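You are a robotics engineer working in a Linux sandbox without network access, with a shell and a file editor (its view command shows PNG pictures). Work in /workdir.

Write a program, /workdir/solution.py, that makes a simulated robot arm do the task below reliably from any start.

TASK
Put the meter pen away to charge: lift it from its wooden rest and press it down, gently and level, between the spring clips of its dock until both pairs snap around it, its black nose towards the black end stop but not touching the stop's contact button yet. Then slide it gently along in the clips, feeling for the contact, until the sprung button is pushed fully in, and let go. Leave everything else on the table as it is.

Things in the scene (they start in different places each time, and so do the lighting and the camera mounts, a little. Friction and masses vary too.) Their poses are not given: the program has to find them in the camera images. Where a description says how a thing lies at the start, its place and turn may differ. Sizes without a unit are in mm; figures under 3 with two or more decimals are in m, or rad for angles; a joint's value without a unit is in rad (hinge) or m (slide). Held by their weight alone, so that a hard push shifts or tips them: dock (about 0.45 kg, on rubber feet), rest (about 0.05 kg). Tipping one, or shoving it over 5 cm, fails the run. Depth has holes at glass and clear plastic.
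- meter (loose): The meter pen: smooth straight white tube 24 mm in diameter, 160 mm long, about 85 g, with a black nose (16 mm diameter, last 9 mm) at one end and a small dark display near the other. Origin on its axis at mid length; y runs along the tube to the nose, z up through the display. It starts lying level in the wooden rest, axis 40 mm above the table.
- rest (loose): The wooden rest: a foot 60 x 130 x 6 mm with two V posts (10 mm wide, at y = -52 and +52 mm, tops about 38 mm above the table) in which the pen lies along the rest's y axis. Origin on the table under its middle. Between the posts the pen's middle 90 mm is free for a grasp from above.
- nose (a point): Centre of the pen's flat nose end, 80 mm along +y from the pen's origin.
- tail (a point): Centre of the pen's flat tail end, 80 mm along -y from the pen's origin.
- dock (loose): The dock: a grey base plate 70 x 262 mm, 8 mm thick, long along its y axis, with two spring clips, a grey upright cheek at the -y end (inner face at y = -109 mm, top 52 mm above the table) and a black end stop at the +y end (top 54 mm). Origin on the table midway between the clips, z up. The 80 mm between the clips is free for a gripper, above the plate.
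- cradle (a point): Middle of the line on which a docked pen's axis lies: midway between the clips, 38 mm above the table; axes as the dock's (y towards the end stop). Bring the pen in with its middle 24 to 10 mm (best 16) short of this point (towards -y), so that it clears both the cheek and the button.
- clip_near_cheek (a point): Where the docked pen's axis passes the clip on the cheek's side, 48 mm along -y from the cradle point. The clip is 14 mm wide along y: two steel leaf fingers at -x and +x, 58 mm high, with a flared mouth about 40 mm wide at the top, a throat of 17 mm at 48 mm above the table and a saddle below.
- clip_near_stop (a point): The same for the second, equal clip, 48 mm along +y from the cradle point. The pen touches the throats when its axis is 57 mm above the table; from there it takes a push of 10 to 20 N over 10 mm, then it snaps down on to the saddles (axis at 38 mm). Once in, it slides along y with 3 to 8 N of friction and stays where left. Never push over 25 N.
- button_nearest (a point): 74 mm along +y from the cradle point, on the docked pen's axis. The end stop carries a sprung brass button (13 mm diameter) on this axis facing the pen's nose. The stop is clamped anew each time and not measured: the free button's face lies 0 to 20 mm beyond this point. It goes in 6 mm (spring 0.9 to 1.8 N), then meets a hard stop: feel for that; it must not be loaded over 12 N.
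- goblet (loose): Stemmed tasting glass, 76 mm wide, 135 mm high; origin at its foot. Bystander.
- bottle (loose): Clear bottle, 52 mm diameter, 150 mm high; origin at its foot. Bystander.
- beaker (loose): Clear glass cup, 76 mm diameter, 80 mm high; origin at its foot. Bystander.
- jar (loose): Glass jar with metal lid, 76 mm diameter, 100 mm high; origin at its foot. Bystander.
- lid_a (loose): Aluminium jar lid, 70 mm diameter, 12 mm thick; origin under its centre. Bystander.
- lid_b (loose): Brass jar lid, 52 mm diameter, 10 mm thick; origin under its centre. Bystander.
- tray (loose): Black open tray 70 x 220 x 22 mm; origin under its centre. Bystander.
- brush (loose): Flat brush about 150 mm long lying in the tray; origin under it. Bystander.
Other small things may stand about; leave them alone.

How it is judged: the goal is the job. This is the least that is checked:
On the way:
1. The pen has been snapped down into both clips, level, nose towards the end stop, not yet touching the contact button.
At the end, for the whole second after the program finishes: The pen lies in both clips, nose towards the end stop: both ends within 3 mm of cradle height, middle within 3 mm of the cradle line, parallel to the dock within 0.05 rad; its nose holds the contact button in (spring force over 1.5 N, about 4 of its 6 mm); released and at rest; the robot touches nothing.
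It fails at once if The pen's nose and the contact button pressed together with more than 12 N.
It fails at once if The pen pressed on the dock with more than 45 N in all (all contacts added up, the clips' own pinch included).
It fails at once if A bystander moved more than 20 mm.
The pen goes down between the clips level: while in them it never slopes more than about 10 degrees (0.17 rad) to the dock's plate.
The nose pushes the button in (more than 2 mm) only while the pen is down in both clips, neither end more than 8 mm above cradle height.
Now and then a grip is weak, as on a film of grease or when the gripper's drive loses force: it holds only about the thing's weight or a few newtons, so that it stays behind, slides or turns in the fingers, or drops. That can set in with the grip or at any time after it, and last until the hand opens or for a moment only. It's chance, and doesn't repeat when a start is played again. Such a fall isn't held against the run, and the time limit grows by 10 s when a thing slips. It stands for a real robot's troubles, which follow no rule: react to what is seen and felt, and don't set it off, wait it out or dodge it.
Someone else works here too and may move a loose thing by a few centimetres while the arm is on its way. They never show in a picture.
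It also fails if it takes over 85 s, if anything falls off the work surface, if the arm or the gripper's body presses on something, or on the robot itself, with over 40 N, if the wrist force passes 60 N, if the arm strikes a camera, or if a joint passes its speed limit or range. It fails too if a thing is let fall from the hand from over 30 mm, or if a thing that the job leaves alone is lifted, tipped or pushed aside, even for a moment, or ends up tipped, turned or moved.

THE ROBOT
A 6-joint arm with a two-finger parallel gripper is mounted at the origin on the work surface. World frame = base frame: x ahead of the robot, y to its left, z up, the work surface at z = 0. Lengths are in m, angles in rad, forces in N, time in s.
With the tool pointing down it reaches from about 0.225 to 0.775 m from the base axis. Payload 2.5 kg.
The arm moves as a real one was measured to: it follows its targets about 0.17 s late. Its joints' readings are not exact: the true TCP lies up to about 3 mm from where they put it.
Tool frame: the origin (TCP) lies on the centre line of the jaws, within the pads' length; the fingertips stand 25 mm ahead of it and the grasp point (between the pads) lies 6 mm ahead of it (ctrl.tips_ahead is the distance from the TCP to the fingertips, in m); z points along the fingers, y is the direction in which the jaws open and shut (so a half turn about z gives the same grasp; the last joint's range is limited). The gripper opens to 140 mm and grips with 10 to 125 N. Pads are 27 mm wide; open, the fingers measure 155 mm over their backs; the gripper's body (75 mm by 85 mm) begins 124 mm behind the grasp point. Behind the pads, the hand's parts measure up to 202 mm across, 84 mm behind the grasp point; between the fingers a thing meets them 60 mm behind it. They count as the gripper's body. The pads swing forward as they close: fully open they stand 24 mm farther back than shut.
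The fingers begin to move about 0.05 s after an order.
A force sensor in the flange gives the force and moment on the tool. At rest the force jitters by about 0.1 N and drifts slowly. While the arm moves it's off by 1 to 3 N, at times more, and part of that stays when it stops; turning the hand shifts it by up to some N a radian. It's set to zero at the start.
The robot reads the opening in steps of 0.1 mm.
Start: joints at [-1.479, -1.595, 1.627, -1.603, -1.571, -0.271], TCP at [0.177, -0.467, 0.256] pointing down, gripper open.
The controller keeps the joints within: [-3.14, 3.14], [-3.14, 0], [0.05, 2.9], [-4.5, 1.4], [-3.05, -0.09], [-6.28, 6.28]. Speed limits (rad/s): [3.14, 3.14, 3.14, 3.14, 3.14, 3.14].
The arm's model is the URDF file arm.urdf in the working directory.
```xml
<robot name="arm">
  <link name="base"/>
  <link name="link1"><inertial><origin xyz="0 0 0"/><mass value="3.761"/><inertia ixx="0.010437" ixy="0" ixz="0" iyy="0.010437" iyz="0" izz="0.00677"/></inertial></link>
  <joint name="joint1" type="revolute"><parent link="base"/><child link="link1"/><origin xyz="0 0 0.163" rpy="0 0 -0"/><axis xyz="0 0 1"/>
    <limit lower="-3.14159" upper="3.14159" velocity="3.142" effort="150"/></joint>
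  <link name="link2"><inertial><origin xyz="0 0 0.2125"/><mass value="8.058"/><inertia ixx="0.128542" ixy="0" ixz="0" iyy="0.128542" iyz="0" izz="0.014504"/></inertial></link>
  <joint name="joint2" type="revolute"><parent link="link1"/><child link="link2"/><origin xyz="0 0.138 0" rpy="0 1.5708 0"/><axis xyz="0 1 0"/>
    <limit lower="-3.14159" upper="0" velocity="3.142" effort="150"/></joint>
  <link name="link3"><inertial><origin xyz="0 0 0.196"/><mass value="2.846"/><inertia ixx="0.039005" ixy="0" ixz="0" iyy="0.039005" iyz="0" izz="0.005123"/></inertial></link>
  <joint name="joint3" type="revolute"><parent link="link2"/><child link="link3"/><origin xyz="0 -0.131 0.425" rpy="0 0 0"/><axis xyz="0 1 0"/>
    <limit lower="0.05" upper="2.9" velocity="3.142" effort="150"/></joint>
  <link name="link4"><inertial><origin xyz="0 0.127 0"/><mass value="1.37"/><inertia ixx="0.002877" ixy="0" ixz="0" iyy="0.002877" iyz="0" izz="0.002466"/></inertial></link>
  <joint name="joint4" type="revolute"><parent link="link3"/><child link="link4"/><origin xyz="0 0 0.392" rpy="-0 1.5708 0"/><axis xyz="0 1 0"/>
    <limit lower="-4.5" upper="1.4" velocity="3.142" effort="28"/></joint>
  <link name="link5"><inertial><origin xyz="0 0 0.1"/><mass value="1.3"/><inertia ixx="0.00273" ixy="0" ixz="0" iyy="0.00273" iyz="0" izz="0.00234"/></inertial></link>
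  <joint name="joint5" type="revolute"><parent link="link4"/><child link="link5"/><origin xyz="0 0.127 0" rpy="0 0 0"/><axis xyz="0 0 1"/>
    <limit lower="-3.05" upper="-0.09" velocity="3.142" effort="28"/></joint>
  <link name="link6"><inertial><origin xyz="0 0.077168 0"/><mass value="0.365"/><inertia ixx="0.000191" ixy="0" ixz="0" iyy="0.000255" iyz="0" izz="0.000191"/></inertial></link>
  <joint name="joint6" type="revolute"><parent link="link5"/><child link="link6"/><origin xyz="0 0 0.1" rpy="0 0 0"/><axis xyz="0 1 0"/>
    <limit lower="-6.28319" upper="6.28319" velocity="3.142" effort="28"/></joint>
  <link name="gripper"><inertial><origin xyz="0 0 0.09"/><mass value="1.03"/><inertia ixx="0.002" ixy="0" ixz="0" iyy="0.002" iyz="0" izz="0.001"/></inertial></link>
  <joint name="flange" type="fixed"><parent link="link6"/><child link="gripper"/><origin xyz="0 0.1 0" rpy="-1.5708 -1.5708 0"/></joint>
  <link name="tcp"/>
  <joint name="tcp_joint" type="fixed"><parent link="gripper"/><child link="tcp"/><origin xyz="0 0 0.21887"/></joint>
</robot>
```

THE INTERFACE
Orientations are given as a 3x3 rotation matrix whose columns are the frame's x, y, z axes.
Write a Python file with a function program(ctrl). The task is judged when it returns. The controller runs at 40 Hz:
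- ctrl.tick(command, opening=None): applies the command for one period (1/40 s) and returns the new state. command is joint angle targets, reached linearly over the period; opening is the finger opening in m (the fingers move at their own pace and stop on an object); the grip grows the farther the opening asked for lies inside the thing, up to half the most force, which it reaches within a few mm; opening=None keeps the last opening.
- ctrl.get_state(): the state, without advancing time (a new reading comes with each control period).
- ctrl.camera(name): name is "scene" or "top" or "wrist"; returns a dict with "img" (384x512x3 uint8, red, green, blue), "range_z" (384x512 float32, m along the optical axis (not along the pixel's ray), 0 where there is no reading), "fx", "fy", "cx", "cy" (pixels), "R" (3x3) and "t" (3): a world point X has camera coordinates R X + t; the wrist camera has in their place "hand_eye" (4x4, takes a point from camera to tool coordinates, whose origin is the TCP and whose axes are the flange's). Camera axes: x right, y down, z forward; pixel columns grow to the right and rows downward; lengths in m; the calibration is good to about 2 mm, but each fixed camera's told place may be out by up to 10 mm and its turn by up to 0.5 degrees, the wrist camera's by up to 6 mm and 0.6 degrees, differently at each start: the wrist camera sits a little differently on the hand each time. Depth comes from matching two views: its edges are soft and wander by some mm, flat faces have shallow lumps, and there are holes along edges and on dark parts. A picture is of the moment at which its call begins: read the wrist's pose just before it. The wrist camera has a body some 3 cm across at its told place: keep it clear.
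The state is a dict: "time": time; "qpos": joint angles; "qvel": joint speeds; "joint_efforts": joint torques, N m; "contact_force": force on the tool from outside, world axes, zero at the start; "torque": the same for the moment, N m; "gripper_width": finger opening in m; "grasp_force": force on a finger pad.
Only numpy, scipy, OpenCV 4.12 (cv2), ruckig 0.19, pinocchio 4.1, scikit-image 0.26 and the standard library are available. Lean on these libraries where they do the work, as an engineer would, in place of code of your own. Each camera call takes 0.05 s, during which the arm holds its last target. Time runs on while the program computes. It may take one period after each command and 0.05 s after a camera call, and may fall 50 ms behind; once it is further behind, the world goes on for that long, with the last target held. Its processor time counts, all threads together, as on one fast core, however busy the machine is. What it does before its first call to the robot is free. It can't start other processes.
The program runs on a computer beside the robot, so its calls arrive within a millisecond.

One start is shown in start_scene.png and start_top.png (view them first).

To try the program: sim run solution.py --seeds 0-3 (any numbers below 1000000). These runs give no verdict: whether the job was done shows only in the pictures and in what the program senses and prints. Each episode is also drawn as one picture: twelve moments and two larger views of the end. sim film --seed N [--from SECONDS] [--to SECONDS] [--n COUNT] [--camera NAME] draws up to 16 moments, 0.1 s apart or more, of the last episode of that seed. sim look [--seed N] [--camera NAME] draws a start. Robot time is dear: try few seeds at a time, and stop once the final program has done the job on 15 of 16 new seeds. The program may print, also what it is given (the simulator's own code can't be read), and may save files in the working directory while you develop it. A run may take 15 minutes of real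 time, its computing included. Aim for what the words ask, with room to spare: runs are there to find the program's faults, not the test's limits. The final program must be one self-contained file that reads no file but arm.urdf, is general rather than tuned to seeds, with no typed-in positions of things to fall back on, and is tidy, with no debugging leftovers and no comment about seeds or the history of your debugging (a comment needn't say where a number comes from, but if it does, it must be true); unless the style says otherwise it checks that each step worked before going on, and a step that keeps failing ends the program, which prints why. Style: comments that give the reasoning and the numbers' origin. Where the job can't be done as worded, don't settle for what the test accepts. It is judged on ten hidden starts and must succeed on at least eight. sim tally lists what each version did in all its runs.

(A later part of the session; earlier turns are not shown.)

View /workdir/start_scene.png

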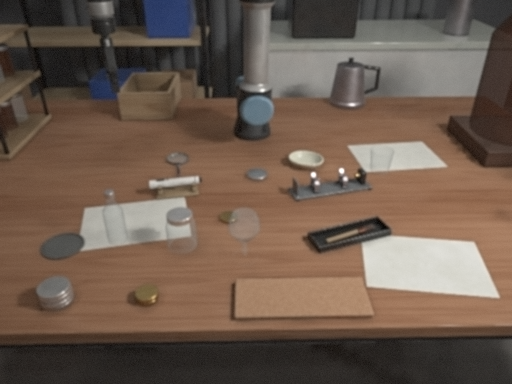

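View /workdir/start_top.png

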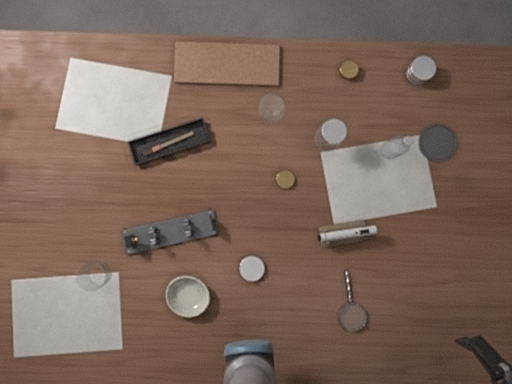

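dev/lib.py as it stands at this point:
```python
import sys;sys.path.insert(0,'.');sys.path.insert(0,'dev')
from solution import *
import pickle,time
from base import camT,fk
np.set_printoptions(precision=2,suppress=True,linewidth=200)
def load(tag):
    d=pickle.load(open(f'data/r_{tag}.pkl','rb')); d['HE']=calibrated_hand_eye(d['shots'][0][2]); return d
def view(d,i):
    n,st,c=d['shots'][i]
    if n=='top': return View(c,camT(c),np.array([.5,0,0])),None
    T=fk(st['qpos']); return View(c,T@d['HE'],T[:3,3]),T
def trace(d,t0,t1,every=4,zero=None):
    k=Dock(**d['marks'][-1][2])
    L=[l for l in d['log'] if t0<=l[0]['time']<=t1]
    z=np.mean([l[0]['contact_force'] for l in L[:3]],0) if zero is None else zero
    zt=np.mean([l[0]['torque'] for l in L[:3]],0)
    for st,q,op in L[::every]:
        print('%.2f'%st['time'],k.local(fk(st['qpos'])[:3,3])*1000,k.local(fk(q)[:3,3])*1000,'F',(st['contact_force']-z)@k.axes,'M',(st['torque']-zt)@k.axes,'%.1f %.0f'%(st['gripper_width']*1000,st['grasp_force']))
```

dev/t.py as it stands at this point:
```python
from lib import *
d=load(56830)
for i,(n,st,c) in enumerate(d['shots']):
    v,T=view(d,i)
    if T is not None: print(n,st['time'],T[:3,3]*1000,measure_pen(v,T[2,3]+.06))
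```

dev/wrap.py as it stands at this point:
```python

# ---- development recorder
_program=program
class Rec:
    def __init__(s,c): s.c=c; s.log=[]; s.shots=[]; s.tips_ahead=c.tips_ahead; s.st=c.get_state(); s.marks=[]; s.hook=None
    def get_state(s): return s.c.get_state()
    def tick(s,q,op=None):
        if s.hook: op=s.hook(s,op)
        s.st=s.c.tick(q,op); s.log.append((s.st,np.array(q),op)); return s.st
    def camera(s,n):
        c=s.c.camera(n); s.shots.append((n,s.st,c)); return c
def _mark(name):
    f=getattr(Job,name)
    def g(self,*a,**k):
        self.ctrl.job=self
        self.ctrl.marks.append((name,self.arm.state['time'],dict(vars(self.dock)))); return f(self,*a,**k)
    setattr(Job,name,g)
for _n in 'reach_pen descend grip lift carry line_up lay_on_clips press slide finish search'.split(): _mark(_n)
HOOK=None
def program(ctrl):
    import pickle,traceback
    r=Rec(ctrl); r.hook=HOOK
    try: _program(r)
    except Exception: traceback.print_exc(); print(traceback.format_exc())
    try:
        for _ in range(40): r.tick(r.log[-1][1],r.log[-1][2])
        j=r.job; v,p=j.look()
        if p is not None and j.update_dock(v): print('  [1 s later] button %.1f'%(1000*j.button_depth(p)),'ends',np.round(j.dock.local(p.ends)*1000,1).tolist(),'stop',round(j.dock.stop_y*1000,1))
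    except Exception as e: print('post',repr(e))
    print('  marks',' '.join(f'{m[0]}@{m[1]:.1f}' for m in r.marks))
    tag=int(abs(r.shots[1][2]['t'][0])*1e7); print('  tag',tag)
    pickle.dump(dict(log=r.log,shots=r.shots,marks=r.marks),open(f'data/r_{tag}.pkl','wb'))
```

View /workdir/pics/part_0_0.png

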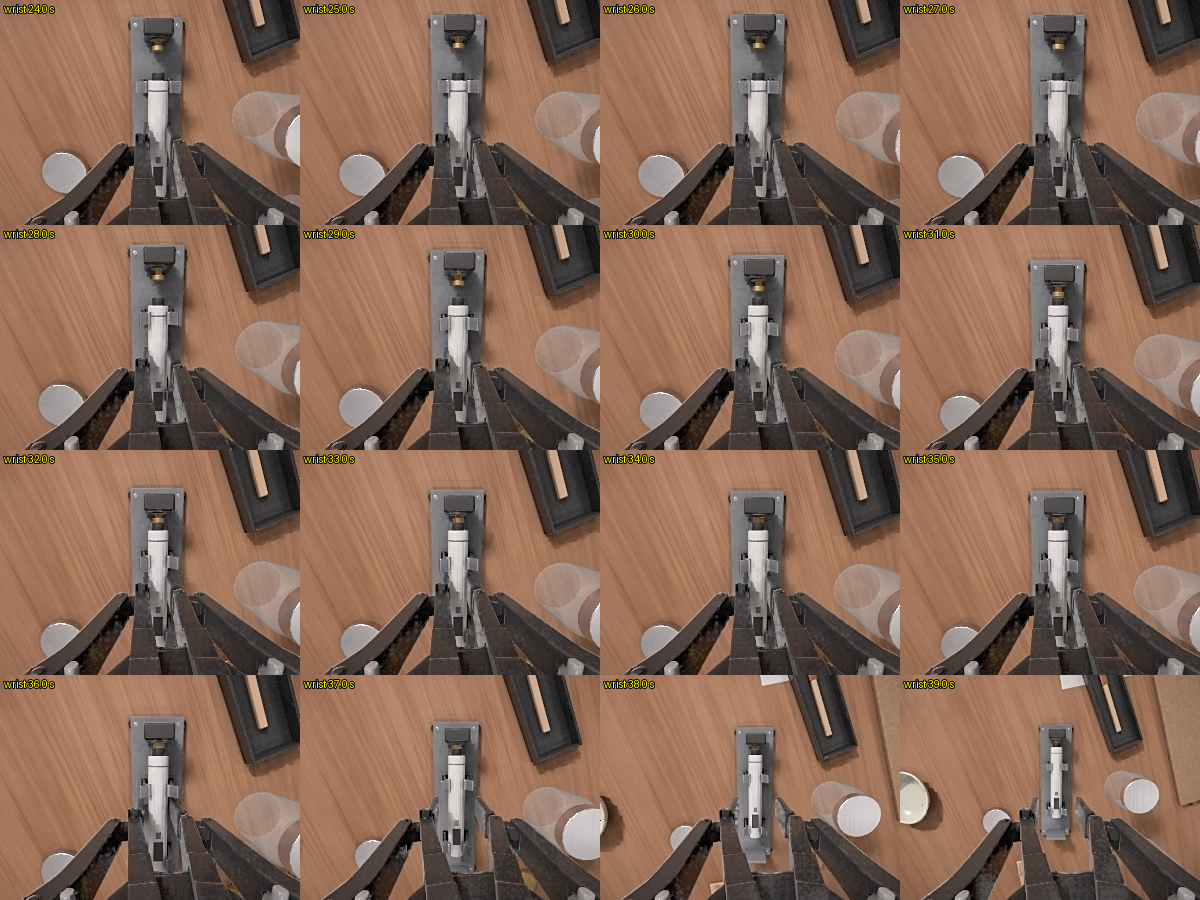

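```bash
cd /workdir; python3 - <<'E'
s=open('dev/wrap.py').read()
s=s.replace("        if s.hook:","        if s.st['time']>s.limit: s.limit=1e9; raise RuntimeError('cut off')\n        if s.hook:")
s=s.replace("r.hook=HOOK","r.hook=HOOK; r.limit=LIMIT").replace("HOOK=None","HOOK=None; LIMIT=80")
s=s.replace("except Exception: traceback.print_exc(); print(traceback.format_exc())","except Exception as e: print('cut off' if 'cut off' in str(e) else traceback.format_exc())")
open('dev/wrap.py','w').write(s)
E
(cat solution.py dev/wrap.py; echo "LIMIT=32") > dev/run.py;  sim run dev/run.py --seeds 0-1
```

```text
seed 0: ran (34.43 s, 0.36 s of it while the program computed)
  peaks (forces smoothed over 0.04 s; joint_speed as a share of its limit): {'wrist_N': 13.15, 'joint_speed': 0.32}
  printed:
     19.6 s  snapped in with 14 N, 25.1 mm short of the button
     28.7 s  the button's hard stop was not felt; gripping again
    cut off
      [1 s later] button 5.7 ends [[-0.5, -63.5, 37.7], [0.2, 96.5, 37.2]] stop 104.7
      marks search@0.0 reach_pen@0.0 descend@4.9 grip@7.0 lift@8.1 carry@9.1 line_up@12.0 press@14.5 slide@19.6 reach_pen@29.4 descend@29.5 grip@30.5 slide@31.6
      tag 56830
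seed 1: ran (34.43 s, 0.28 s of it while the program computed)
  peaks (forces smoothed over 0.04 s; joint_speed as a share of its limit): {'wrist_N': 15.03, 'joint_speed': 0.37}
  printed:
     19.1 s  snapped in with 16 N, 15.3 mm short of the button
     26.6 s  the button's hard stop was not felt; gripping again
    cut off
      marks search@0.0 reach_pen@0.0 descend@4.1 grip@6.2 lift@7.3 carry@8.3 line_up@11.8 press@14.3 slide@19.1 reach_pen@27.3 search@28.5
      tag 288088
seed 0 drawn, picture: /workdir/pics/film_10_0.png
seed 1 drawn, picture: /workdir/pics/film_10_1.png
2 run
```

```bash
cd /workdir; cat > dev/t.py <<'E'
from lib import *
for tag,t0,t1 in((56830,14.4,29.3),(288088,14.2,27.2)):
    d=load(tag); trace(d,t0,t1,6)
    k=Dock(**d['marks'][-1][2])
    for i,(n,st,c) in enumerate(d['shots']):
        v,T=view(d,i)
        if T is not None and st['time']>11:
            p=measure_pen(v,T[2,3]+.06); kk=measure_dock(v,k)
            print(i,n,'%.2f'%st['time'],p and kk and kk.local(p.ends).ravel()*1000,p and p.seen_from(T).ends.ravel()*1000,kk and np.array([kk.x,kk.y,kk.yaw,kk.stop_y])*1000)
E
python3 dev/t.py
```

```text
14.41 [  0.02 -15.71  71.14] [  0.09 -15.69  71.24] F [-0.18  0.13  0.15] M [-0. -0. -0.] 21.0 61
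14.56 [  0.04 -15.71  71.1 ] [  0.09 -15.69  70.54] F [-0.02 -0.15  0.17] M [ 0.    0.   -0.01] 21.0 61
14.71 [  0.04 -15.72  70.44] [  0.09 -15.69  69.49] F [ 0.13  0.03 -0.21] M [ 0.02 -0.    0.01] 21.0 61
14.86 [  0.03 -15.71  69.46] [  0.09 -15.69  68.44] F [ 0.26 -0.24 -0.11] M [-0.   -0.01  0.02] 21.0 61
15.01 [  0.03 -15.7   68.42] [  0.09 -15.69  67.39] F [ 0.11 -0.1  -0.06] M [-0.01 -0.01  0.01] 21.0 61
15.16 [  0.02 -15.7   67.36] [  0.09 -15.69  66.34] F [-0.02 -0.32 -0.08] M [0.   0.01 0.  ] 21.0 61
15.31 [  0.03 -15.71  66.33] [  0.09 -15.69  65.29] F [ 0.4  -0.35 -0.03] M [-0.02 -0.02 -0.01] 21.0 61
15.46 [  0.03 -15.71  65.28] [  0.09 -15.69  64.24] F [ 0.32 -0.03  0.04] M [ 0.   -0.02  0.02] 21.0 61
15.61 [  0.   -15.7   64.23] [  0.09 -15.69  63.19] F [-0.54 -0.23  1.47] M [-0.05  0.34 -0.03] 21.0 61
15.76 [  0.12 -15.64  63.56] [  0.08 -15.69  62.14] F [-1.88 -0.26  7.76] M [-0.16  0.9   0.  ] 21.0 62
15.91 [  0.37 -15.53  62.93] [  0.05 -15.69  61.09] F [-3.04 -0.09 11.23] M [-0.04  0.98 -0.  ] 21.0 62
16.06 [  0.48 -15.45  62.12] [  0.02 -15.69  60.04] F [-2.66 -0.12 12.89] M [0.08 1.   0.02] 21.0 62
16.21 [  0.5  -15.4   61.16] [ -0.02 -15.69  58.99] F [-2.87 -0.29 13.56] M [0.16 0.98 0.  ] 21.0 62
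16.36 [  0.49 -15.4   60.14] [ -0.06 -15.69  57.94] F [-2.75 -0.21 13.43] M [ 0.19  0.94 -0.  ] 21.0 62
16.51 [  0.42 -15.4   59.  ] [ -0.09 -15.69  56.89] F [-1.89  0.38 11.74] M [ 0.25  0.78 -0.  ] 21.0 62
16.66 [  0.35 -15.42  57.86] [ -0.11 -15.69  55.84] F [-1.89  0.27 10.52] M [ 0.24  0.66 -0.01] 21.0 62
16.81 [  0.26 -15.45  56.67] [ -0.13 -15.69  54.79] F [-1.44  0.35  8.41] M [ 0.22  0.51 -0.03] 21.0 62
16.96 [  0.17 -15.5   55.45] [ -0.14 -15.69  53.74] F [-0.69 -0.31  6.51] M [ 0.19  0.36 -0.01] 21.0 62
17.11 [  0.07 -15.55  54.23] [ -0.14 -15.69  52.69] F [-0.38  0.26  5.54] M [ 0.17  0.24 -0.03] 21.0 61
17.26 [ -0.01 -15.6   53.01] [ -0.14 -15.69  51.64] F [0.06 0.   2.7 ] M [ 0.13  0.11 -0.03] 21.0 61
17.41 [ -0.1  -15.65  51.8 ] [ -0.14 -15.69  50.59] F [ 0.7  -0.21  0.77] M [ 0.07  0.   -0.03] 21.0 61
17.56 [ -0.19 -15.69  50.58] [ -0.14 -15.69  49.54] F [ 0.44 -0.48 -1.45] M [ 0.03 -0.11 -0.02] 21.0 61
17.71 [ -0.24 -15.74  49.42] [ -0.14 -15.69  48.49] F [ 0.43 -0.16 -2.24] M [ 0.01 -0.19 -0.02] 21.0 61
17.86 [ -0.32 -15.76  48.26] [ -0.14 -15.69  47.44] F [ 0.56  0.82 -3.28] M [ 0.09 -0.16 -0.04] 21.0 61
18.01 [ -0.37 -15.82  47.2 ] [ -0.14 -15.69  46.89] F [ 0.9  -0.39 -2.57] M [-0.21 -0.15 -0.02] 21.0 61
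18.16 [ -0.35 -15.9   46.62] [ -0.13 -15.69  46.59] F [ 0.92 -0.64 -2.51] M [-0.33 -0.13 -0.02] 21.0 61
18.31 [ -0.33 -15.93  46.27] [ -0.13 -15.69  46.29] F [ 0.87 -1.36 -2.41] M [-0.42 -0.11 -0.04] 21.0 61
18.46 [ -0.32 -15.94  45.97] [ -0.12 -15.69  45.99] F [ 0.86 -1.45 -2.38] M [-0.47 -0.1  -0.01] 21.0 61
18.61 [ -0.32 -15.96  45.65] [ -0.12 -15.69  45.69] F [ 0.74 -1.65 -2.29] M [-0.48 -0.11 -0.03] 21.0 61
18.76 [ -0.31 -15.94  45.37] [ -0.12 -15.69  45.39] F [ 0.5  -1.32 -2.41] M [-0.47 -0.08 -0.03] 21.0 61
18.91 [ -0.31 -15.95  45.08] [ -0.12 -15.69  45.09] F [ 1.04 -1.46 -2.4 ] M [-0.47 -0.11 -0.02] 21.0 61
19.06 [ -0.3  -15.94  44.77] [ -0.11 -15.69  44.79] F [ 0.98 -1.63 -2.2 ] M [-0.46 -0.13 -0.05] 21.0 61
19.21 [ -0.24 -15.89  44.6 ] [ -0.11 -15.69  44.49] F [-0.05 -1.3   0.37] M [-0.44  0.19 -0.07] 21.0 61
19.36 [ -0.17 -15.87  44.53] [ -0.11 -15.69  44.19] F [-1.71 -1.84  3.34] M [-0.57  0.63 -0.07] 21.0 62
19.51 [ -0.15 -15.95  44.55] [ -0.17 -15.87  44.53] F [-0.64 -1.24  2.56] M [-0.41  0.39 -0.06] 21.0 62
19.71 [ -0.17 -15.97  44.56] [ -0.17 -15.57  44.51] F [-0.14 -0.68  1.92] M [-0.29  0.18 -0.07] 21.0 62
19.86 [ -0.19 -15.74  44.55] [ -0.17 -14.67  44.46] F [-0.57 -2.39  2.75] M [-0.81  0.34 -0.06] 21.0 62
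20.01 [ -0.14 -15.03  44.53] [ -0.17 -13.77  44.42] F [-0.95 -2.41  3.02] M [-0.85  0.39 -0.05] 21.0 62
20.16 [ -0.12 -14.15  44.53] [ -0.17 -12.87  44.39] F [-0.68 -2.47  3.43] M [-0.88  0.39 -0.06] 21.0 62
20.31 [ -0.1  -13.24  44.53] [ -0.17 -11.97  44.36] F [-1.01 -2.69  3.55] M [-0.91  0.39 -0.05] 21.0 62
20.46 [ -0.07 -12.36  44.53] [ -0.17 -11.07  44.34] F [-0.63 -2.97  3.68] M [-0.93  0.4  -0.03] 21.0 62
20.61 [ -0.07 -11.46  44.52] [ -0.17 -10.17  44.31] F [-0.5  -2.78  3.99] M [-0.95  0.38 -0.05] 21.0 62
20.76 [ -0.06 -10.58  44.5 ] [-0.17 -9.27 44.29] F [-0.67 -2.92  4.29] M [-0.96  0.4  -0.05] 21.0 62
20.91 [-0.03 -9.66 44.51] [-0.17 -8.37 44.28] F [-1.06 -3.13  4.1 ] M [-0.98  0.41 -0.04] 21.0 62
21.06 [-0.02 -8.77 44.51] [-0.17 -7.47 44.27] F [-1.01 -3.33  4.47] M [-0.99  0.39 -0.04] 21.0 62
21.21 [-0.01 -7.87 44.52] [-0.17 -6.57 44.26] F [-1.   -3.13  4.88] M [-0.98  0.38 -0.04] 21.0 62
21.36 [-0.02 -6.97 44.51] [-0.18 -5.67 44.26] F [-1.03 -2.94  5.18] M [-1.    0.39 -0.06] 21.0 62
21.51 [-0.01 -6.07 44.52] [-0.18 -4.77 44.26] F [-1.1  -2.64  4.39] M [-0.98  0.37 -0.05] 21.0 62
21.66 [-0.01 -5.16 44.52] [-0.18 -3.87 44.24] F [-0.83 -2.71  4.12] M [-0.99  0.34 -0.05] 21.0 62
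21.81 [ 0.02 -4.26 44.52] [-0.18 -2.97 44.23] F [-0.55 -2.68  4.58] M [-0.98  0.32 -0.06] 21.0 62
21.96 [ 0.01 -3.36 44.51] [-0.18 -2.07 44.23] F [-0.69 -2.66  4.82] M [-0.99  0.34 -0.06] 21.0 62
22.11 [ 0.02 -2.46 44.51] [-0.18 -1.17 44.23] F [-0.64 -3.1   4.79] M [-0.97  0.32 -0.04] 21.0 62
22.26 [ 0.03 -1.56 44.51] [-0.18 -0.27 44.23] F [-0.73 -2.99  4.71] M [-0.98  0.3  -0.05] 21.0 62
22.41 [ 0.04 -0.66 44.52] [-0.18  0.63 44.22] F [-0.38 -2.69  4.79] M [-0.95  0.26 -0.07] 21.0 62
22.56 [ 0.04  0.25 44.51] [-0.17  1.53 44.22] F [-0.21 -3.14  4.74] M [-0.96  0.25 -0.05] 21.0 62
22.71 [ 0.06  1.14 44.51] [-0.17  2.43 44.21] F [-0.   -2.91  4.59] M [-0.96  0.23 -0.07] 21.0 62
22.86 [ 0.07  2.05 44.52] [-0.17  3.33 44.21] F [-0.22 -2.51  4.82] M [-0.96  0.23 -0.08] 21.0 62
23.01 [ 0.08  2.94 44.52] [-0.17  4.23 44.21] F [-0.52 -3.07  5.25] M [-0.97  0.21 -0.06] 21.0 62
23.16 [ 0.09  3.86 44.53] [-0.17  5.13 44.21] F [-0.43 -3.13  4.91] M [-0.96  0.18 -0.09] 21.0 62
23.31 [ 0.1   4.75 44.54] [-0.17  6.03 44.21] F [-0.46 -2.72  4.79] M [-0.94  0.18 -0.08] 21.0 62
23.46 [ 0.1   5.64 44.53] [-0.17  6.93 44.2 ] F [-0.22 -2.84  5.12] M [-0.94  0.16 -0.08] 21.0 62
23.61 [ 0.12  6.54 44.55] [-0.16  7.83 44.2 ] F [ 0.07 -3.2   4.58] M [-0.98  0.14 -0.08] 21.0 62
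23.76 [ 0.13  7.44 44.54] [-0.16  8.73 44.2 ] F [ 0.03 -3.14  4.85] M [-0.94  0.12 -0.09] 21.0 62
23.91 [ 0.13  8.35 44.54] [-0.16  9.63 44.19] F [ 0.2  -3.09  4.64] M [-0.93  0.12 -0.09] 21.0 62
24.06 [ 0.13  9.25 44.53] [-0.16 10.53 44.18] F [ 0.18 -3.05  4.16] M [-0.96  0.08 -0.08] 21.0 62
24.21 [ 0.16 10.06 44.53] [-0.16 11.33 44.18] F [ 0.2  -4.02  5.09] M [-1.27  0.12 -0.08] 21.0 62
24.36 [ 0.18 10.74 44.54] [-0.16 11.63 44.18] F [ 0.24 -4.2   5.35] M [-1.31  0.14 -0.08] 21.0 62
24.51 [ 0.19 11.12 44.54] [-0.16 11.93 44.19] F [-0.02 -4.48  5.5 ] M [-1.31  0.14 -0.07] 21.0 62
24.66 [ 0.18 11.43 44.53] [-0.16 12.23 44.19] F [-0.17 -3.9   5.42] M [-1.32  0.13 -0.08] 21.0 62
24.81 [ 0.18 11.73 44.54] [-0.16 12.53 44.2 ] F [-0.52 -4.14  5.28] M [-1.33  0.08 -0.07] 21.0 62
24.96 [ 0.18 12.03 44.54] [-0.16 12.83 44.21] F [-0.43 -4.24  5.06] M [-1.37  0.1  -0.09] 21.0 62
25.11 [ 0.2  12.32 44.55] [-0.16 13.13 44.21] F [-0.05 -4.3   4.71] M [-1.36  0.08 -0.07] 21.0 62
25.26 [ 0.19 12.61 44.54] [-0.16 13.43 44.2 ] F [-0.04 -4.39  4.79] M [-1.38  0.07 -0.07] 21.0 62
25.41 [ 0.2  12.9  44.55] [-0.16 13.73 44.2 ] F [ 0.06 -4.12  4.9 ] M [-1.4   0.05 -0.09] 21.0 62
25.56 [ 0.2  13.2  44.54] [-0.15 14.03 44.2 ] F [-0.06 -4.4   4.99] M [-1.39  0.06 -0.08] 21.0 62
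25.71 [ 0.2  13.49 44.54] [-0.15 14.33 44.2 ] F [-0.06 -4.62  5.24] M [-1.41  0.05 -0.09] 21.0 62
25.86 [ 0.21 13.79 44.55] [-0.15 14.63 44.21] F [-0.04 -4.4   5.39] M [-1.44  0.04 -0.07] 21.0 62
26.01 [ 0.21 14.08 44.54] [-0.15 14.93 44.22] F [ 0.24 -4.69  5.49] M [-1.46  0.03 -0.09] 21.0 62
26.16 [ 0.22 14.36 44.55] [-0.15 15.23 44.23] F [ 0.49 -4.88  5.  ] M [-1.44  0.   -0.08] 21.0 62
26.31 [ 0.22 14.66 44.55] [-0.15 15.53 44.23] F [ 0.46 -4.92  4.71] M [-1.48 -0.02 -0.1 ] 21.0 62
26.46 [ 0.23 14.95 44.57] [-0.15 15.83 44.23] F [ 0.21 -4.98  4.98] M [-1.48 -0.   -0.1 ] 21.0 62
26.61 [ 0.23 15.25 44.55] [-0.15 16.13 44.22] F [ 0.39 -5.22  4.93] M [-1.5  -0.   -0.08] 21.0 62
26.76 [ 0.24 15.55 44.56] [-0.15 16.43 44.22] F [ 0.41 -5.36  4.58] M [-1.52 -0.03 -0.08] 21.0 62
26.91 [ 0.24 15.84 44.56] [-0.15 16.73 44.22] F [ 0.27 -5.18  4.71] M [-1.52 -0.02 -0.06] 21.0 62
27.06 [ 0.24 16.14 44.56] [-0.15 17.03 44.21] F [ 0.45 -4.84  4.56] M [-1.47 -0.01 -0.01] 21.0 62
27.21 [ 0.24 16.46 44.57] [-0.15 17.33 44.21] F [ 0.19 -4.83  4.73] M [-1.47 -0.   -0.  ] 21.0 62
27.36 [ 0.23 16.76 44.55] [-0.15 17.63 44.2 ] F [ 0.45 -4.77  4.68] M [-1.49 -0.01 -0.01] 21.0 62
27.51 [ 0.23 17.06 44.55] [-0.15 17.93 44.2 ] F [ 0.58 -4.32  5.24] M [-1.51  0.01 -0.01] 21.0 62
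27.66 [ 0.24 17.37 44.56] [-0.15 18.23 44.2 ] F [ 0.31 -4.49  5.06] M [-1.48 -0.01 -0.01] 21.0 62
27.81 [ 0.23 17.67 44.55] [-0.15 18.53 44.2 ] F [ 0.31 -4.74  5.17] M [-1.51 -0.02  0.02] 21.0 62
27.96 [ 0.24 17.96 44.56] [-0.15 18.83 44.2 ] F [ 0.03 -4.88  4.89] M [-1.51  0.01  0.01] 21.0 62
28.11 [ 0.24 18.26 44.55] [-0.15 19.13 44.2 ] F [ 0.11 -4.77  5.02] M [-1.49 -0.    0.01] 21.0 62
28.26 [ 0.24 18.57 44.56] [-0.15 19.43 44.2 ] F [-0.09 -4.59  4.8 ] M [-1.5  -0.01  0.  ] 21.0 62
28.41 [ 0.23 18.87 44.55] [-0.15 19.73 44.2 ] F [ 0.37 -4.71  5.23] M [-1.48  0.    0.01] 21.0 62
28.56 [ 0.24 19.17 44.56] [-0.15 20.03 44.21] F [ 0.43 -4.86  5.05] M [-1.5 -0.  -0. ] 21.0 62
28.71 [ 0.25 19.47 44.57] [-0.15 20.23 44.21] F [ 0.56 -4.37  4.92] M [-1.47 -0.02  0.02] 21.0 62
28.86 [-0.12 20.12 44.22] [-0.15 20.23 44.21] F [0.06 0.26 0.58] M [0.01 0.   0.01] 28.0 0
29.01 [-0.14 20.23 44.22] [-0.15 20.23 44.21] F [0.21 0.13 0.67] M [-0.02 -0.02 -0.  ] 36.7 0
29.16 [-0.14 20.23 44.21] [-0.15 20.23 44.21] F [ 0.4  -0.17  0.76] M [-0.01 -0.01  0.  ] 45.4 0
7 wrist 12.02 [  3.45 -88.86  97.92   8.27  71.06  97.2 ] [-83.31  -0.23   6.98  76.69  -0.35   7.69] [ 610.6    91.98 1252.81  104.52]
8 wrist 13.04 [  0.01 -95.27  85.07  -0.03  64.73  85.02] [-83.34  -0.48   6.84  76.66  -0.36   7.6 ] [ 610.54   92.26 1250.2   104.18]
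9 wrist 14.21 [ -0.43 -95.43  63.93   0.19  64.57  64.15] [-83.33  -0.64   6.84  76.67  -0.13   7.39] [ 610.74   92.64 1251.92  104.04]
10 wrist 19.61 [ -0.   -95.78  37.76  -0.07  64.22  37.43] [-83.15  -0.37   6.42  76.84  -0.29   7.49] [ 610.66   92.95 1250.14  103.36]
11 wrist 29.41 [  0.04 -63.61  37.66  -0.01  96.39  37.34] [-83.95   0.22   6.13  76.05   0.12   7.22] [ 612.08   95.87 1251.48  104.76]
12 wrist 29.48 [ -0.03 -63.57  37.37   0.1   96.43  37.55] [-83.82   0.19   6.44  76.18   0.19   7.04] [ 612.12   95.96 1251.99  104.68]
13 wrist 30.51 [ -0.37 -63.72  37.5    0.18  96.28  37.3 ] [-83.06  -0.34   5.96  76.94   0.07   6.17] [ 612.15   96.06 1252.11  104.34]
14 wrist 33.03 [ -0.48 -63.54  37.75   0.2   96.46  37.16] [-83.22  -0.68   6.06  76.78  -0.13   6.48] [ 612.03   95.93 1251.55  104.74]
14.21 [  0.11 -12.04  69.5 ] [  0.18 -12.06  69.57] F [-0.01  0.09  0.03] M [ 0.  0. -0.] 21.0 61
14.36 [  0.12 -12.04  69.5 ] [  0.18 -12.06  69.22] F [-0.13  0.11  0.12] M [-0.   -0.01  0.01] 21.0 61
14.51 [  0.13 -12.05  69.07] [  0.18 -12.06  68.17] F [ 0.04  0.22 -0.09] M [ 0.02 -0.01  0.01] 21.0 61
14.66 [  0.11 -12.04  68.15] [  0.18 -12.06  67.12] F [-0.01  0.07  0.11] M [ 0.01  0.01 -0.  ] 21.0 61
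14.81 [  0.12 -12.03  67.12] [  0.18 -12.06  66.07] F [ 0.02 -0.3   0.13] M [ 0.02 -0.    0.  ] 21.0 61
14.96 [  0.11 -12.04  66.08] [  0.18 -12.06  65.02] F [-0.25 -0.08  0.27] M [ 0.02 -0.02  0.01] 21.0 61
15.11 [  0.12 -12.05  65.03] [  0.18 -12.06  63.97] F [-0.43 -0.83  0.5 ] M [0.02 0.   0.  ] 21.0 61
15.26 [  0.11 -12.04  63.97] [  0.18 -12.06  62.92] F [ 0.03 -0.27 -0.17] M [0.01 0.   0.01] 21.0 61
15.41 [  0.07 -12.05  62.94] [  0.18 -12.06  61.87] F [-2.27 -0.19  3.95] M [ 0.06  0.71 -0.01] 21.0 61
15.56 [  0.3  -12.18  62.3 ] [  0.14 -12.06  60.82] F [-3.89 -0.02 11.18] M [0.25 1.16 0.06] 21.0 62
15.71 [  0.53 -12.26  61.57] [  0.07 -12.06  59.77] F [-4.14  0.27 14.64] M [0.29 1.13 0.03] 21.0 62
15.86 [  0.58 -12.31  60.64] [  0.01 -12.06  58.72] F [-4.25  0.27 15.51] M [0.26 1.12 0.06] 21.0 63
16.01 [  0.56 -12.33  59.62] [ -0.05 -12.06  57.67] F [-3.9  -0.29 15.62] M [0.25 1.05 0.05] 21.0 63
16.16 [  0.5  -12.32  58.55] [ -0.1  -12.06  56.62] F [-3.24 -0.33 14.64] M [0.22 0.91 0.05] 21.0 62
16.31 [  0.43 -12.31  57.45] [ -0.15 -12.06  55.57] F [-2.6  -0.05 13.37] M [0.19 0.76 0.04] 21.0 62
16.46 [  0.33 -12.28  56.32] [ -0.18 -12.06  54.52] F [-2.16 -0.44 11.51] M [0.16 0.61 0.02] 21.0 62
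16.61 [  0.23 -12.26  55.15] [ -0.21 -12.06  53.47] F [-1.7  -0.2   9.82] M [0.12 0.48 0.01] 21.0 62
16.76 [  0.12 -12.22  53.99] [ -0.22 -12.06  52.42] F [-1.27 -0.42  7.79] M [0.08 0.31 0.01] 21.0 62
16.91 [  0.03 -12.18  52.83] [ -0.23 -12.06  51.37] F [-0.77 -0.55  5.55] M [ 0.05  0.21 -0.01] 21.0 62
17.06 [ -0.05 -12.14  51.67] [ -0.24 -12.06  50.32] F [-0.55 -0.55  4.05] M [ 0.03  0.07 -0.01] 21.0 61
17.21 [ -0.15 -12.1   50.49] [ -0.24 -12.06  49.27] F [0.02 0.29 2.  ] M [-0.01 -0.04 -0.01] 21.0 61
17.36 [ -0.21 -12.07  49.36] [ -0.24 -12.06  48.22] F [ 0.64 -0.57  0.17] M [-0.02 -0.14  0.01] 21.0 61
17.51 [ -0.27 -12.05  48.22] [ -0.24 -12.06  47.17] F [ 0.69 -0.51 -1.2 ] M [-0.03 -0.24 -0.01] 21.0 61
17.66 [ -0.33 -12.02  47.1 ] [ -0.23 -12.06  46.12] F [ 0.53 -0.19 -2.06] M [-0.04 -0.3   0.  ] 21.0 61
17.81 [ -0.4  -11.99  46.  ] [ -0.23 -12.06  45.32] F [ 0.47  0.05 -2.04] M [-0.03 -0.17 -0.01] 21.0 61
17.96 [ -0.47 -11.98  45.2 ] [ -0.23 -12.06  45.02] F [ 0.18  0.07 -2.72] M [-0.03 -0.11 -0.01] 21.0 61
18.11 [ -0.46 -11.97  44.81] [ -0.23 -12.06  44.72] F [ 0.16 -0.09 -2.25] M [-0.01 -0.05  0.  ] 21.0 61
18.26 [ -0.46 -11.97  44.5 ] [ -0.23 -12.06  44.42] F [ 0.2  -0.49 -2.15] M [-0.01 -0.05 -0.01] 21.0 61
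18.41 [ -0.46 -11.97  44.2 ] [ -0.23 -12.06  44.12] F [-0.08 -0.55 -1.86] M [-0.02 -0.06 -0.  ] 21.0 61
18.56 [ -0.45 -11.98  43.91] [ -0.23 -12.06  43.82] F [-0.39 -0.5  -2.02] M [-0.   -0.04 -0.02] 21.0 61
18.71 [ -0.44 -11.98  43.62] [ -0.23 -12.06  43.52] F [-0.18 -0.6  -1.68] M [-0.01 -0.02 -0.  ] 21.0 61
18.86 [ -0.36 -12.    43.49] [ -0.24 -12.06  43.22] F [-2.24  0.11  3.9 ] M [ 0.22  0.68 -0.01] 21.0 62
19.01 [ -0.39 -12.    43.47] [ -0.36 -12.    43.49] F [-1.83 -0.24  3.55] M [ 0.17  0.54 -0.02] 21.0 62
19.26 [ -0.41 -11.98  43.49] [ -0.37 -11.7   43.47] F [-1.19 -0.63  2.27] M [ 0.09  0.29 -0.01] 21.0 62
19.41 [ -0.41 -11.82  43.49] [ -0.37 -10.8   43.42] F [-0.7  -3.13  1.55] M [-0.74  0.22  0.  ] 21.0 61
19.56 [ -0.37 -11.22  43.49] [-0.37 -9.9  43.36] F [-0.74 -3.77  1.67] M [-0.94  0.18 -0.01] 21.0 61
19.71 [ -0.35 -10.37  43.46] [-0.38 -9.   43.3 ] F [-1.32 -3.68  2.52] M [-0.98  0.25 -0.  ] 21.0 61
19.86 [-0.32 -9.52 43.46] [-0.39 -8.1  43.26] F [-1.17 -3.99  2.71] M [-1.02  0.26 -0.02] 21.0 61
20.01 [-0.3  -8.65 43.44] [-0.4  -7.2  43.22] F [-1.07 -3.81  3.23] M [-1.05  0.29 -0.03] 21.0 62
20.16 [-0.29 -7.76 43.44] [-0.41 -6.3  43.19] F [-1.03 -3.55  3.68] M [-1.08  0.29 -0.02] 21.0 62
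20.31 [-0.28 -6.88 43.42] [-0.42 -5.4  43.17] F [-1.07 -3.92  3.51] M [-1.12  0.29 -0.02] 21.0 62
20.46 [-0.28 -5.99 43.42] [-0.42 -4.5  43.14] F [-0.74 -4.1   3.78] M [-1.13  0.28 -0.03] 21.0 62
20.61 [-0.25 -5.1  43.43] [-0.43 -3.6  43.13] F [-1.08 -4.52  4.44] M [-1.14  0.27 -0.03] 21.0 62
20.76 [-0.25 -4.22 43.41] [-0.44 -2.7  43.12] F [-1.33 -4.51  4.95] M [-1.14  0.25 -0.02] 21.0 62
20.91 [-0.25 -3.32 43.41] [-0.45 -1.8  43.11] F [-1.2  -4.42  4.21] M [-1.18  0.23 -0.02] 21.0 62
21.06 [-0.25 -2.41 43.41] [-0.45 -0.9  43.1 ] F [-0.86 -4.5   4.67] M [-1.18  0.19 -0.02] 21.0 62
21.21 [-0.23 -1.53 43.4 ] [-0.45 -0.   43.09] F [-0.43 -4.67  4.35] M [-1.19  0.18 -0.03] 21.0 62
21.36 [-0.22 -0.64 43.41] [-0.45  0.9  43.08] F [-0.64 -4.26  4.42] M [-1.22  0.17 -0.03] 21.0 62
21.51 [-0.21  0.25 43.41] [-0.45  1.8  43.07] F [-0.74 -4.18  4.59] M [-1.22  0.15 -0.03] 21.0 62
21.66 [-0.2   1.15 43.4 ] [-0.45  2.7  43.07] F [-0.52 -4.27  4.8 ] M [-1.22  0.12 -0.02] 21.0 62
21.81 [-0.19  2.05 43.4 ] [-0.45  3.6  43.07] F [-0.21 -4.44  4.91] M [-1.24  0.1  -0.02] 21.0 62
21.96 [-0.18  2.95 43.4 ] [-0.45  4.5  43.06] F [-0.64 -5.14  4.17] M [-1.52  0.07 -0.01] 21.0 62
22.11 [-0.18  3.73 43.41] [-0.45  5.4  43.04] F [-0.14 -5.26  4.17] M [-1.55  0.04 -0.01] 21.0 62
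22.26 [-0.17  4.49 43.39] [-0.45  5.7  43.03] F [ 0.04 -5.51  4.4 ] M [-1.59  0.04 -0.  ] 21.0 62
22.41 [-0.17  4.91 43.39] [-0.45  6.   43.02] F [-0.28 -5.55  4.6 ] M [-1.63  0.06 -0.01] 21.0 62
22.56 [-0.16  5.22 43.38] [-0.45  6.3  43.01] F [-0.23 -5.9   5.05] M [-1.65  0.07 -0.01] 21.0 62
22.71 [-0.15  5.52 43.39] [-0.45  6.6  43.01] F [-0.21 -5.54  4.7 ] M [-1.67  0.05 -0.02] 21.0 62
22.86 [-0.15  5.82 43.39] [-0.45  6.9  43.01] F [ 0.04 -5.57  5.14] M [-1.68  0.04 -0.02] 21.0 62
23.01 [-0.14  6.11 43.39] [-0.45  7.2  43.01] F [-0.02 -5.53  5.04] M [-1.68  0.03 -0.01] 21.0 62
23.16 [-0.13  6.4  43.4 ] [-0.45  7.5  43.01] F [-0.06 -5.72  5.02] M [-1.7  -0.01 -0.03] 21.0 62
23.31 [-0.14  6.71 43.39] [-0.45  7.8  43.01] F [ 0.01 -5.9   4.84] M [-1.71 -0.   -0.01] 21.0 62
23.46 [-0.12  6.99 43.4 ] [-0.45  8.1  43.  ] F [ 0.05 -5.66  4.76] M [-1.72 -0.02 -0.02] 21.0 62
23.61 [-0.12  7.28 43.39] [-0.45  8.4  43.  ] F [ 0.15 -5.7   4.66] M [-1.73 -0.04 -0.02] 21.0 62
23.76 [-0.14  7.59 43.38] [-0.45  8.7  42.99] F [ 0.23 -5.87  4.77] M [-1.75 -0.02 -0.02] 21.0 62
23.91 [-0.11  7.87 43.39] [-0.45  9.   42.99] F [ 0.2  -6.01  4.62] M [-1.77 -0.02 -0.04] 21.0 62
24.06 [-0.12  8.17 43.39] [-0.45  9.3  42.98] F [ 0.1  -6.02  4.37] M [-1.79 -0.01 -0.03] 21.0 62
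24.21 [-0.11  8.47 43.38] [-0.45  9.6  42.97] F [-0.08 -6.11  4.78] M [-1.81 -0.03 -0.01] 21.0 62
24.36 [-0.12  8.75 43.37] [-0.45  9.9  42.97] F [-0.12 -6.16  4.75] M [-1.84 -0.02 -0.01] 21.0 62
24.51 [-0.1   9.1  43.39] [-0.45 10.2  42.96] F [ 0.03 -5.51  4.93] M [-1.67  0.01 -0.01] 21.0 62
24.66 [-0.1   9.41 43.37] [-0.45 10.5  42.96] F [-0.01 -5.67  4.86] M [-1.68 -0.01 -0.01] 21.0 62
24.81 [-0.09  9.7  43.38] [-0.45 10.8  42.96] F [ 0.14 -5.67  5.19] M [-1.68  0.    0.02] 21.0 62
24.96 [-0.1  10.01 43.38] [-0.45 11.1  42.97] F [ 0.31 -5.65  5.16] M [-1.67  0.01 -0.01] 21.0 62
25.11 [-0.1  10.3  43.39] [-0.45 11.4  42.97] F [ 0.28 -5.75  5.14] M [-1.68 -0.01 -0.01] 21.0 62
25.26 [-0.1  10.61 43.38] [-0.45 11.7  42.97] F [ 0.2  -5.67  5.27] M [-1.66 -0.    0.  ] 21.0 62
25.41 [-0.1  10.9  43.38] [-0.45 12.   42.97] F [ 0.06 -5.68  4.96] M [-1.68 -0.01  0.01] 21.0 62
25.56 [-0.1  11.22 43.38] [-0.45 12.3  42.97] F [ 0.17 -5.71  4.87] M [-1.67 -0.01  0.01] 21.0 62
25.71 [-0.11 11.52 43.37] [-0.45 12.6  42.97] F [ 0.55 -5.6   4.98] M [-1.66 -0.03 -0.01] 21.0 62
25.86 [-0.11 11.82 43.37] [-0.45 12.9  42.97] F [ 0.19 -5.51  4.91] M [-1.66  0.01 -0.01] 21.0 62
26.01 [-0.11 12.12 43.38] [-0.45 13.2  42.97] F [ 0.29 -5.62  4.96] M [-1.66  0.   -0.02] 21.0 62
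26.16 [-0.11 12.42 43.38] [-0.45 13.5  42.97] F [-0.11 -5.87  4.83] M [-1.67  0.01 -0.02] 21.0 62
26.31 [-0.09 12.71 43.39] [-0.45 13.8  42.97] F [ 0.13 -5.96  4.83] M [-1.67  0.    0.01] 21.0 62
26.46 [-0.11 13.   43.37] [-0.45 14.1  42.96] F [-0.   -6.02  5.01] M [-1.69  0.01  0.  ] 21.0 62
26.61 [-0.1  13.29 43.38] [-0.45 14.35 42.96] F [-0.12 -5.94  4.73] M [-1.69  0.01  0.01] 21.0 62
26.76 [-0.41 14.16 43.01] [-0.45 14.35 42.96] F [-0.32 -0.54  1.09] M [0.04 0.01 0.01] 26.4 0
26.91 [-0.44 14.34 42.97] [-0.45 14.35 42.96] F [-0.15 -0.82  1.24] M [ 0.01 -0.01  0.01] 35.1 0
27.06 [-0.45 14.35 42.96] [-0.45 14.35 42.96] F [-0.08 -0.59  1.21] M [ 0.01 -0.    0.01] 43.8 0
7 wrist 11.86 [ -1.42 -80.63  99.31  -4.78  79.33  99.47] [-83.16   0.08   5.6   76.84  -0.41   5.46] [ 455.72  125.2  1901.92   94.35]
8 wrist 12.96 [  0.14 -94.45  84.96   0.21  65.55  84.86] [-83.18   0.06   5.6   76.82  -0.39   5.55] [ 455.65  124.67 1902.17   93.87]
9 wrist 14.06 [ -0.37 -95.35  64.17   0.01  64.65  63.82] [-83.19  -0.11   5.39  76.8   -0.35   5.68] [ 455.59  125.02 1903.46   93.76]
10 wrist 19.11 [ -0.76 -95.17  38.18  -0.35  64.83  37.75] [-83.18   0.02   5.35  76.82  -0.35   5.72] [ 455.55  124.89 1904.44   94.17]
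11 wrist 27.33 None None [ 454.02  129.72 1904.1    94.54]
14 wrist 33.08 None None None
```

```bash
cd /workdir; cat > dev/t.py <<'E'
from lib import *
d=load(56830); trace(d,26.8,27.2,1,zero=0)
d=load(288088); trace(d,24.2,24.6,1,zero=0)
v,T=view(d,11); w=v.white(T[2,3]+.06)
im=v.shot['img'][...,::-1].copy(); a=im.copy(); im[w]=(0,0,255)
h=cv2.applyColorMap(np.clip((v.height)/.07*255,0,255).astype('u1'),cv2.COLORMAP_TURBO);h[~v.valid]=0
cv2.imwrite('m.png',cv2.resize(np.hstack([x[50:350,180:350] for x in(a,im,h)]),None,fx=3.5,fy=3.5,interpolation=cv2.INTER_NEAREST))
print(list(white_streaks(v,w,.045)))
E
python3 dev/t.py
```

View /workdir/m.png

```text
26.81 [ 0.23 15.65 44.55] [-0.15 16.53 44.22] F [ -3.3  -20.21   3.98] M [ 0.01  0.01 -0.  ] 21.0 62
26.83 [ 0.24 15.69 44.56] [-0.15 16.58 44.22] F [ -3.36 -20.14   4.17] M [ 0.   -0.01  0.  ] 21.0 62
26.86 [ 0.23 15.74 44.56] [-0.15 16.63 44.22] F [ -3.48 -20.22   4.03] M [-0.02 -0.    0.  ] 21.0 62
26.88 [ 0.23 15.79 44.56] [-0.15 16.68 44.22] F [ -3.5  -20.27   4.03] M [ 0.   -0.   -0.01] 21.0 62
26.91 [ 0.24 15.84 44.56] [-0.15 16.73 44.22] F [ -3.44 -20.05   3.91] M [ 0.01 -0.    0.02] 21.0 62
26.93 [ 0.24 15.89 44.56] [-0.15 16.78 44.21] F [ -3.28 -19.91   3.95] M [-0.01  0.   -0.02] 21.0 62
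26.96 [ 0.26 15.92 44.57] [-0.15 16.83 44.21] F [ -3.48 -20.13   4.15] M [-0.   -0.02  0.  ] 21.0 62
26.98 [ 0.24 15.98 44.55] [-0.15 16.88 44.21] F [ -3.46 -20.28   3.98] M [-0.03 -0.01 -0.  ] 21.0 62
27.01 [ 0.24 16.03 44.56] [-0.15 16.93 44.21] F [ -3.3  -20.32   4.17] M [-0.06  0.02  0.01] 21.0 62
27.03 [ 0.23 16.08 44.56] [-0.15 16.98 44.21] F [ -3.3  -20.25   4.39] M [-0.04  0.02  0.02] 21.0 62
27.06 [ 0.24 16.14 44.56] [-0.15 17.03 44.21] F [ -3.25 -19.7    3.76] M [0.07 0.01 0.07] 21.0 62
27.08 [ 0.24 16.21 44.56] [-0.15 17.08 44.21] F [ -3.22 -19.85   3.81] M [ 0.06 -0.02  0.06] 21.0 62
27.11 [ 0.23 16.26 44.56] [-0.15 17.13 44.21] F [ -3.12 -19.58   3.84] M [ 0.06 -0.    0.08] 21.0 62
27.13 [ 0.22 16.32 44.54] [-0.15 17.18 44.21] F [ -3.19 -19.82   3.88] M [0.05 0.   0.07] 21.0 62
27.16 [ 0.23 16.36 44.55] [-0.15 17.23 44.21] F [ -3.21 -19.77   3.91] M [0.07 0.   0.09] 21.0 62
27.18 [ 0.23 16.43 44.56] [-0.15 17.28 44.21] F [ -3.19 -19.66   4.01] M [ 0.07 -0.    0.07] 21.0 62
24.21 [-0.11  8.47 43.38] [-0.45  9.6  42.97] F [-2.93  4.7   3.74] M [-0.   -0.01  0.  ] 21.0 62
24.23 [-0.11  8.51 43.39] [-0.45  9.65 42.97] F [-2.91  4.74  3.78] M [ 0.    0.02 -0.  ] 21.0 62
24.26 [-0.1   8.55 43.39] [-0.45  9.7  42.97] F [-2.89  4.73  3.86] M [ 0. -0.  0.] 21.0 62
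24.28 [-0.1   8.61 43.39] [-0.45  9.75 42.97] F [-2.93  4.72  3.91] M [ 0.01 -0.   -0.01] 21.0 62
24.31 [-0.11  8.65 43.38] [-0.45  9.8  42.97] F [-2.93  4.71  3.79] M [-0.   -0.01 -0.01] 21.0 62
24.33 [-0.11  8.71 43.38] [-0.45  9.85 42.97] F [-2.93  4.67  3.84] M [-0.01 -0.    0.  ] 21.0 62
24.36 [-0.12  8.75 43.37] [-0.45  9.9  42.97] F [-2.97  4.65  3.71] M [-0.03 -0.01  0.01] 21.0 62
24.38 [-0.11  8.8  43.38] [-0.45  9.95 42.97] F [-2.93  4.93  3.6 ] M [ 0.02 -0.01 -0.01] 21.0 62
24.41 [-0.1   8.87 43.39] [-0.45 10.   42.97] F [-3.02  5.38  3.8 ] M [0.15 0.02 0.01] 21.0 62
24.43 [-0.11  8.95 43.38] [-0.45 10.05 42.97] F [-3.18  5.3   3.91] M [0.16 0.03 0.02] 21.0 62
24.46 [-0.1   9.01 43.38] [-0.45 10.1  42.96] F [-3.19  5.23  4.02] M [0.13 0.02 0.02] 21.0 62
24.48 [-0.1   9.05 43.38] [-0.45 10.15 42.96] F [-2.87  5.27  3.88] M [ 0.14  0.02 -0.  ] 21.0 62
24.51 [-0.1   9.1  43.39] [-0.45 10.2  42.96] F [-2.82  5.29  3.88] M [0.14 0.03 0.  ] 21.0 62
24.53 [-0.1   9.15 43.38] [-0.45 10.25 42.96] F [-3.06  5.32  3.97] M [0.14 0.03 0.01] 21.0 62
24.56 [-0.1   9.2  43.38] [-0.45 10.3  42.96] F [-2.98  5.24  3.95] M [0.15 0.   0.  ] 21.0 62
24.58 [-0.1   9.26 43.38] [-0.45 10.35 42.96] F [-2.76  5.2   3.82] M [0.13 0.02 0.01] 21.0 62
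[(array([0.45, 0.14, 0.05]), array([ 0.33, -0.94,  0.  ]), np.float64(0.14679297564068056))]
```

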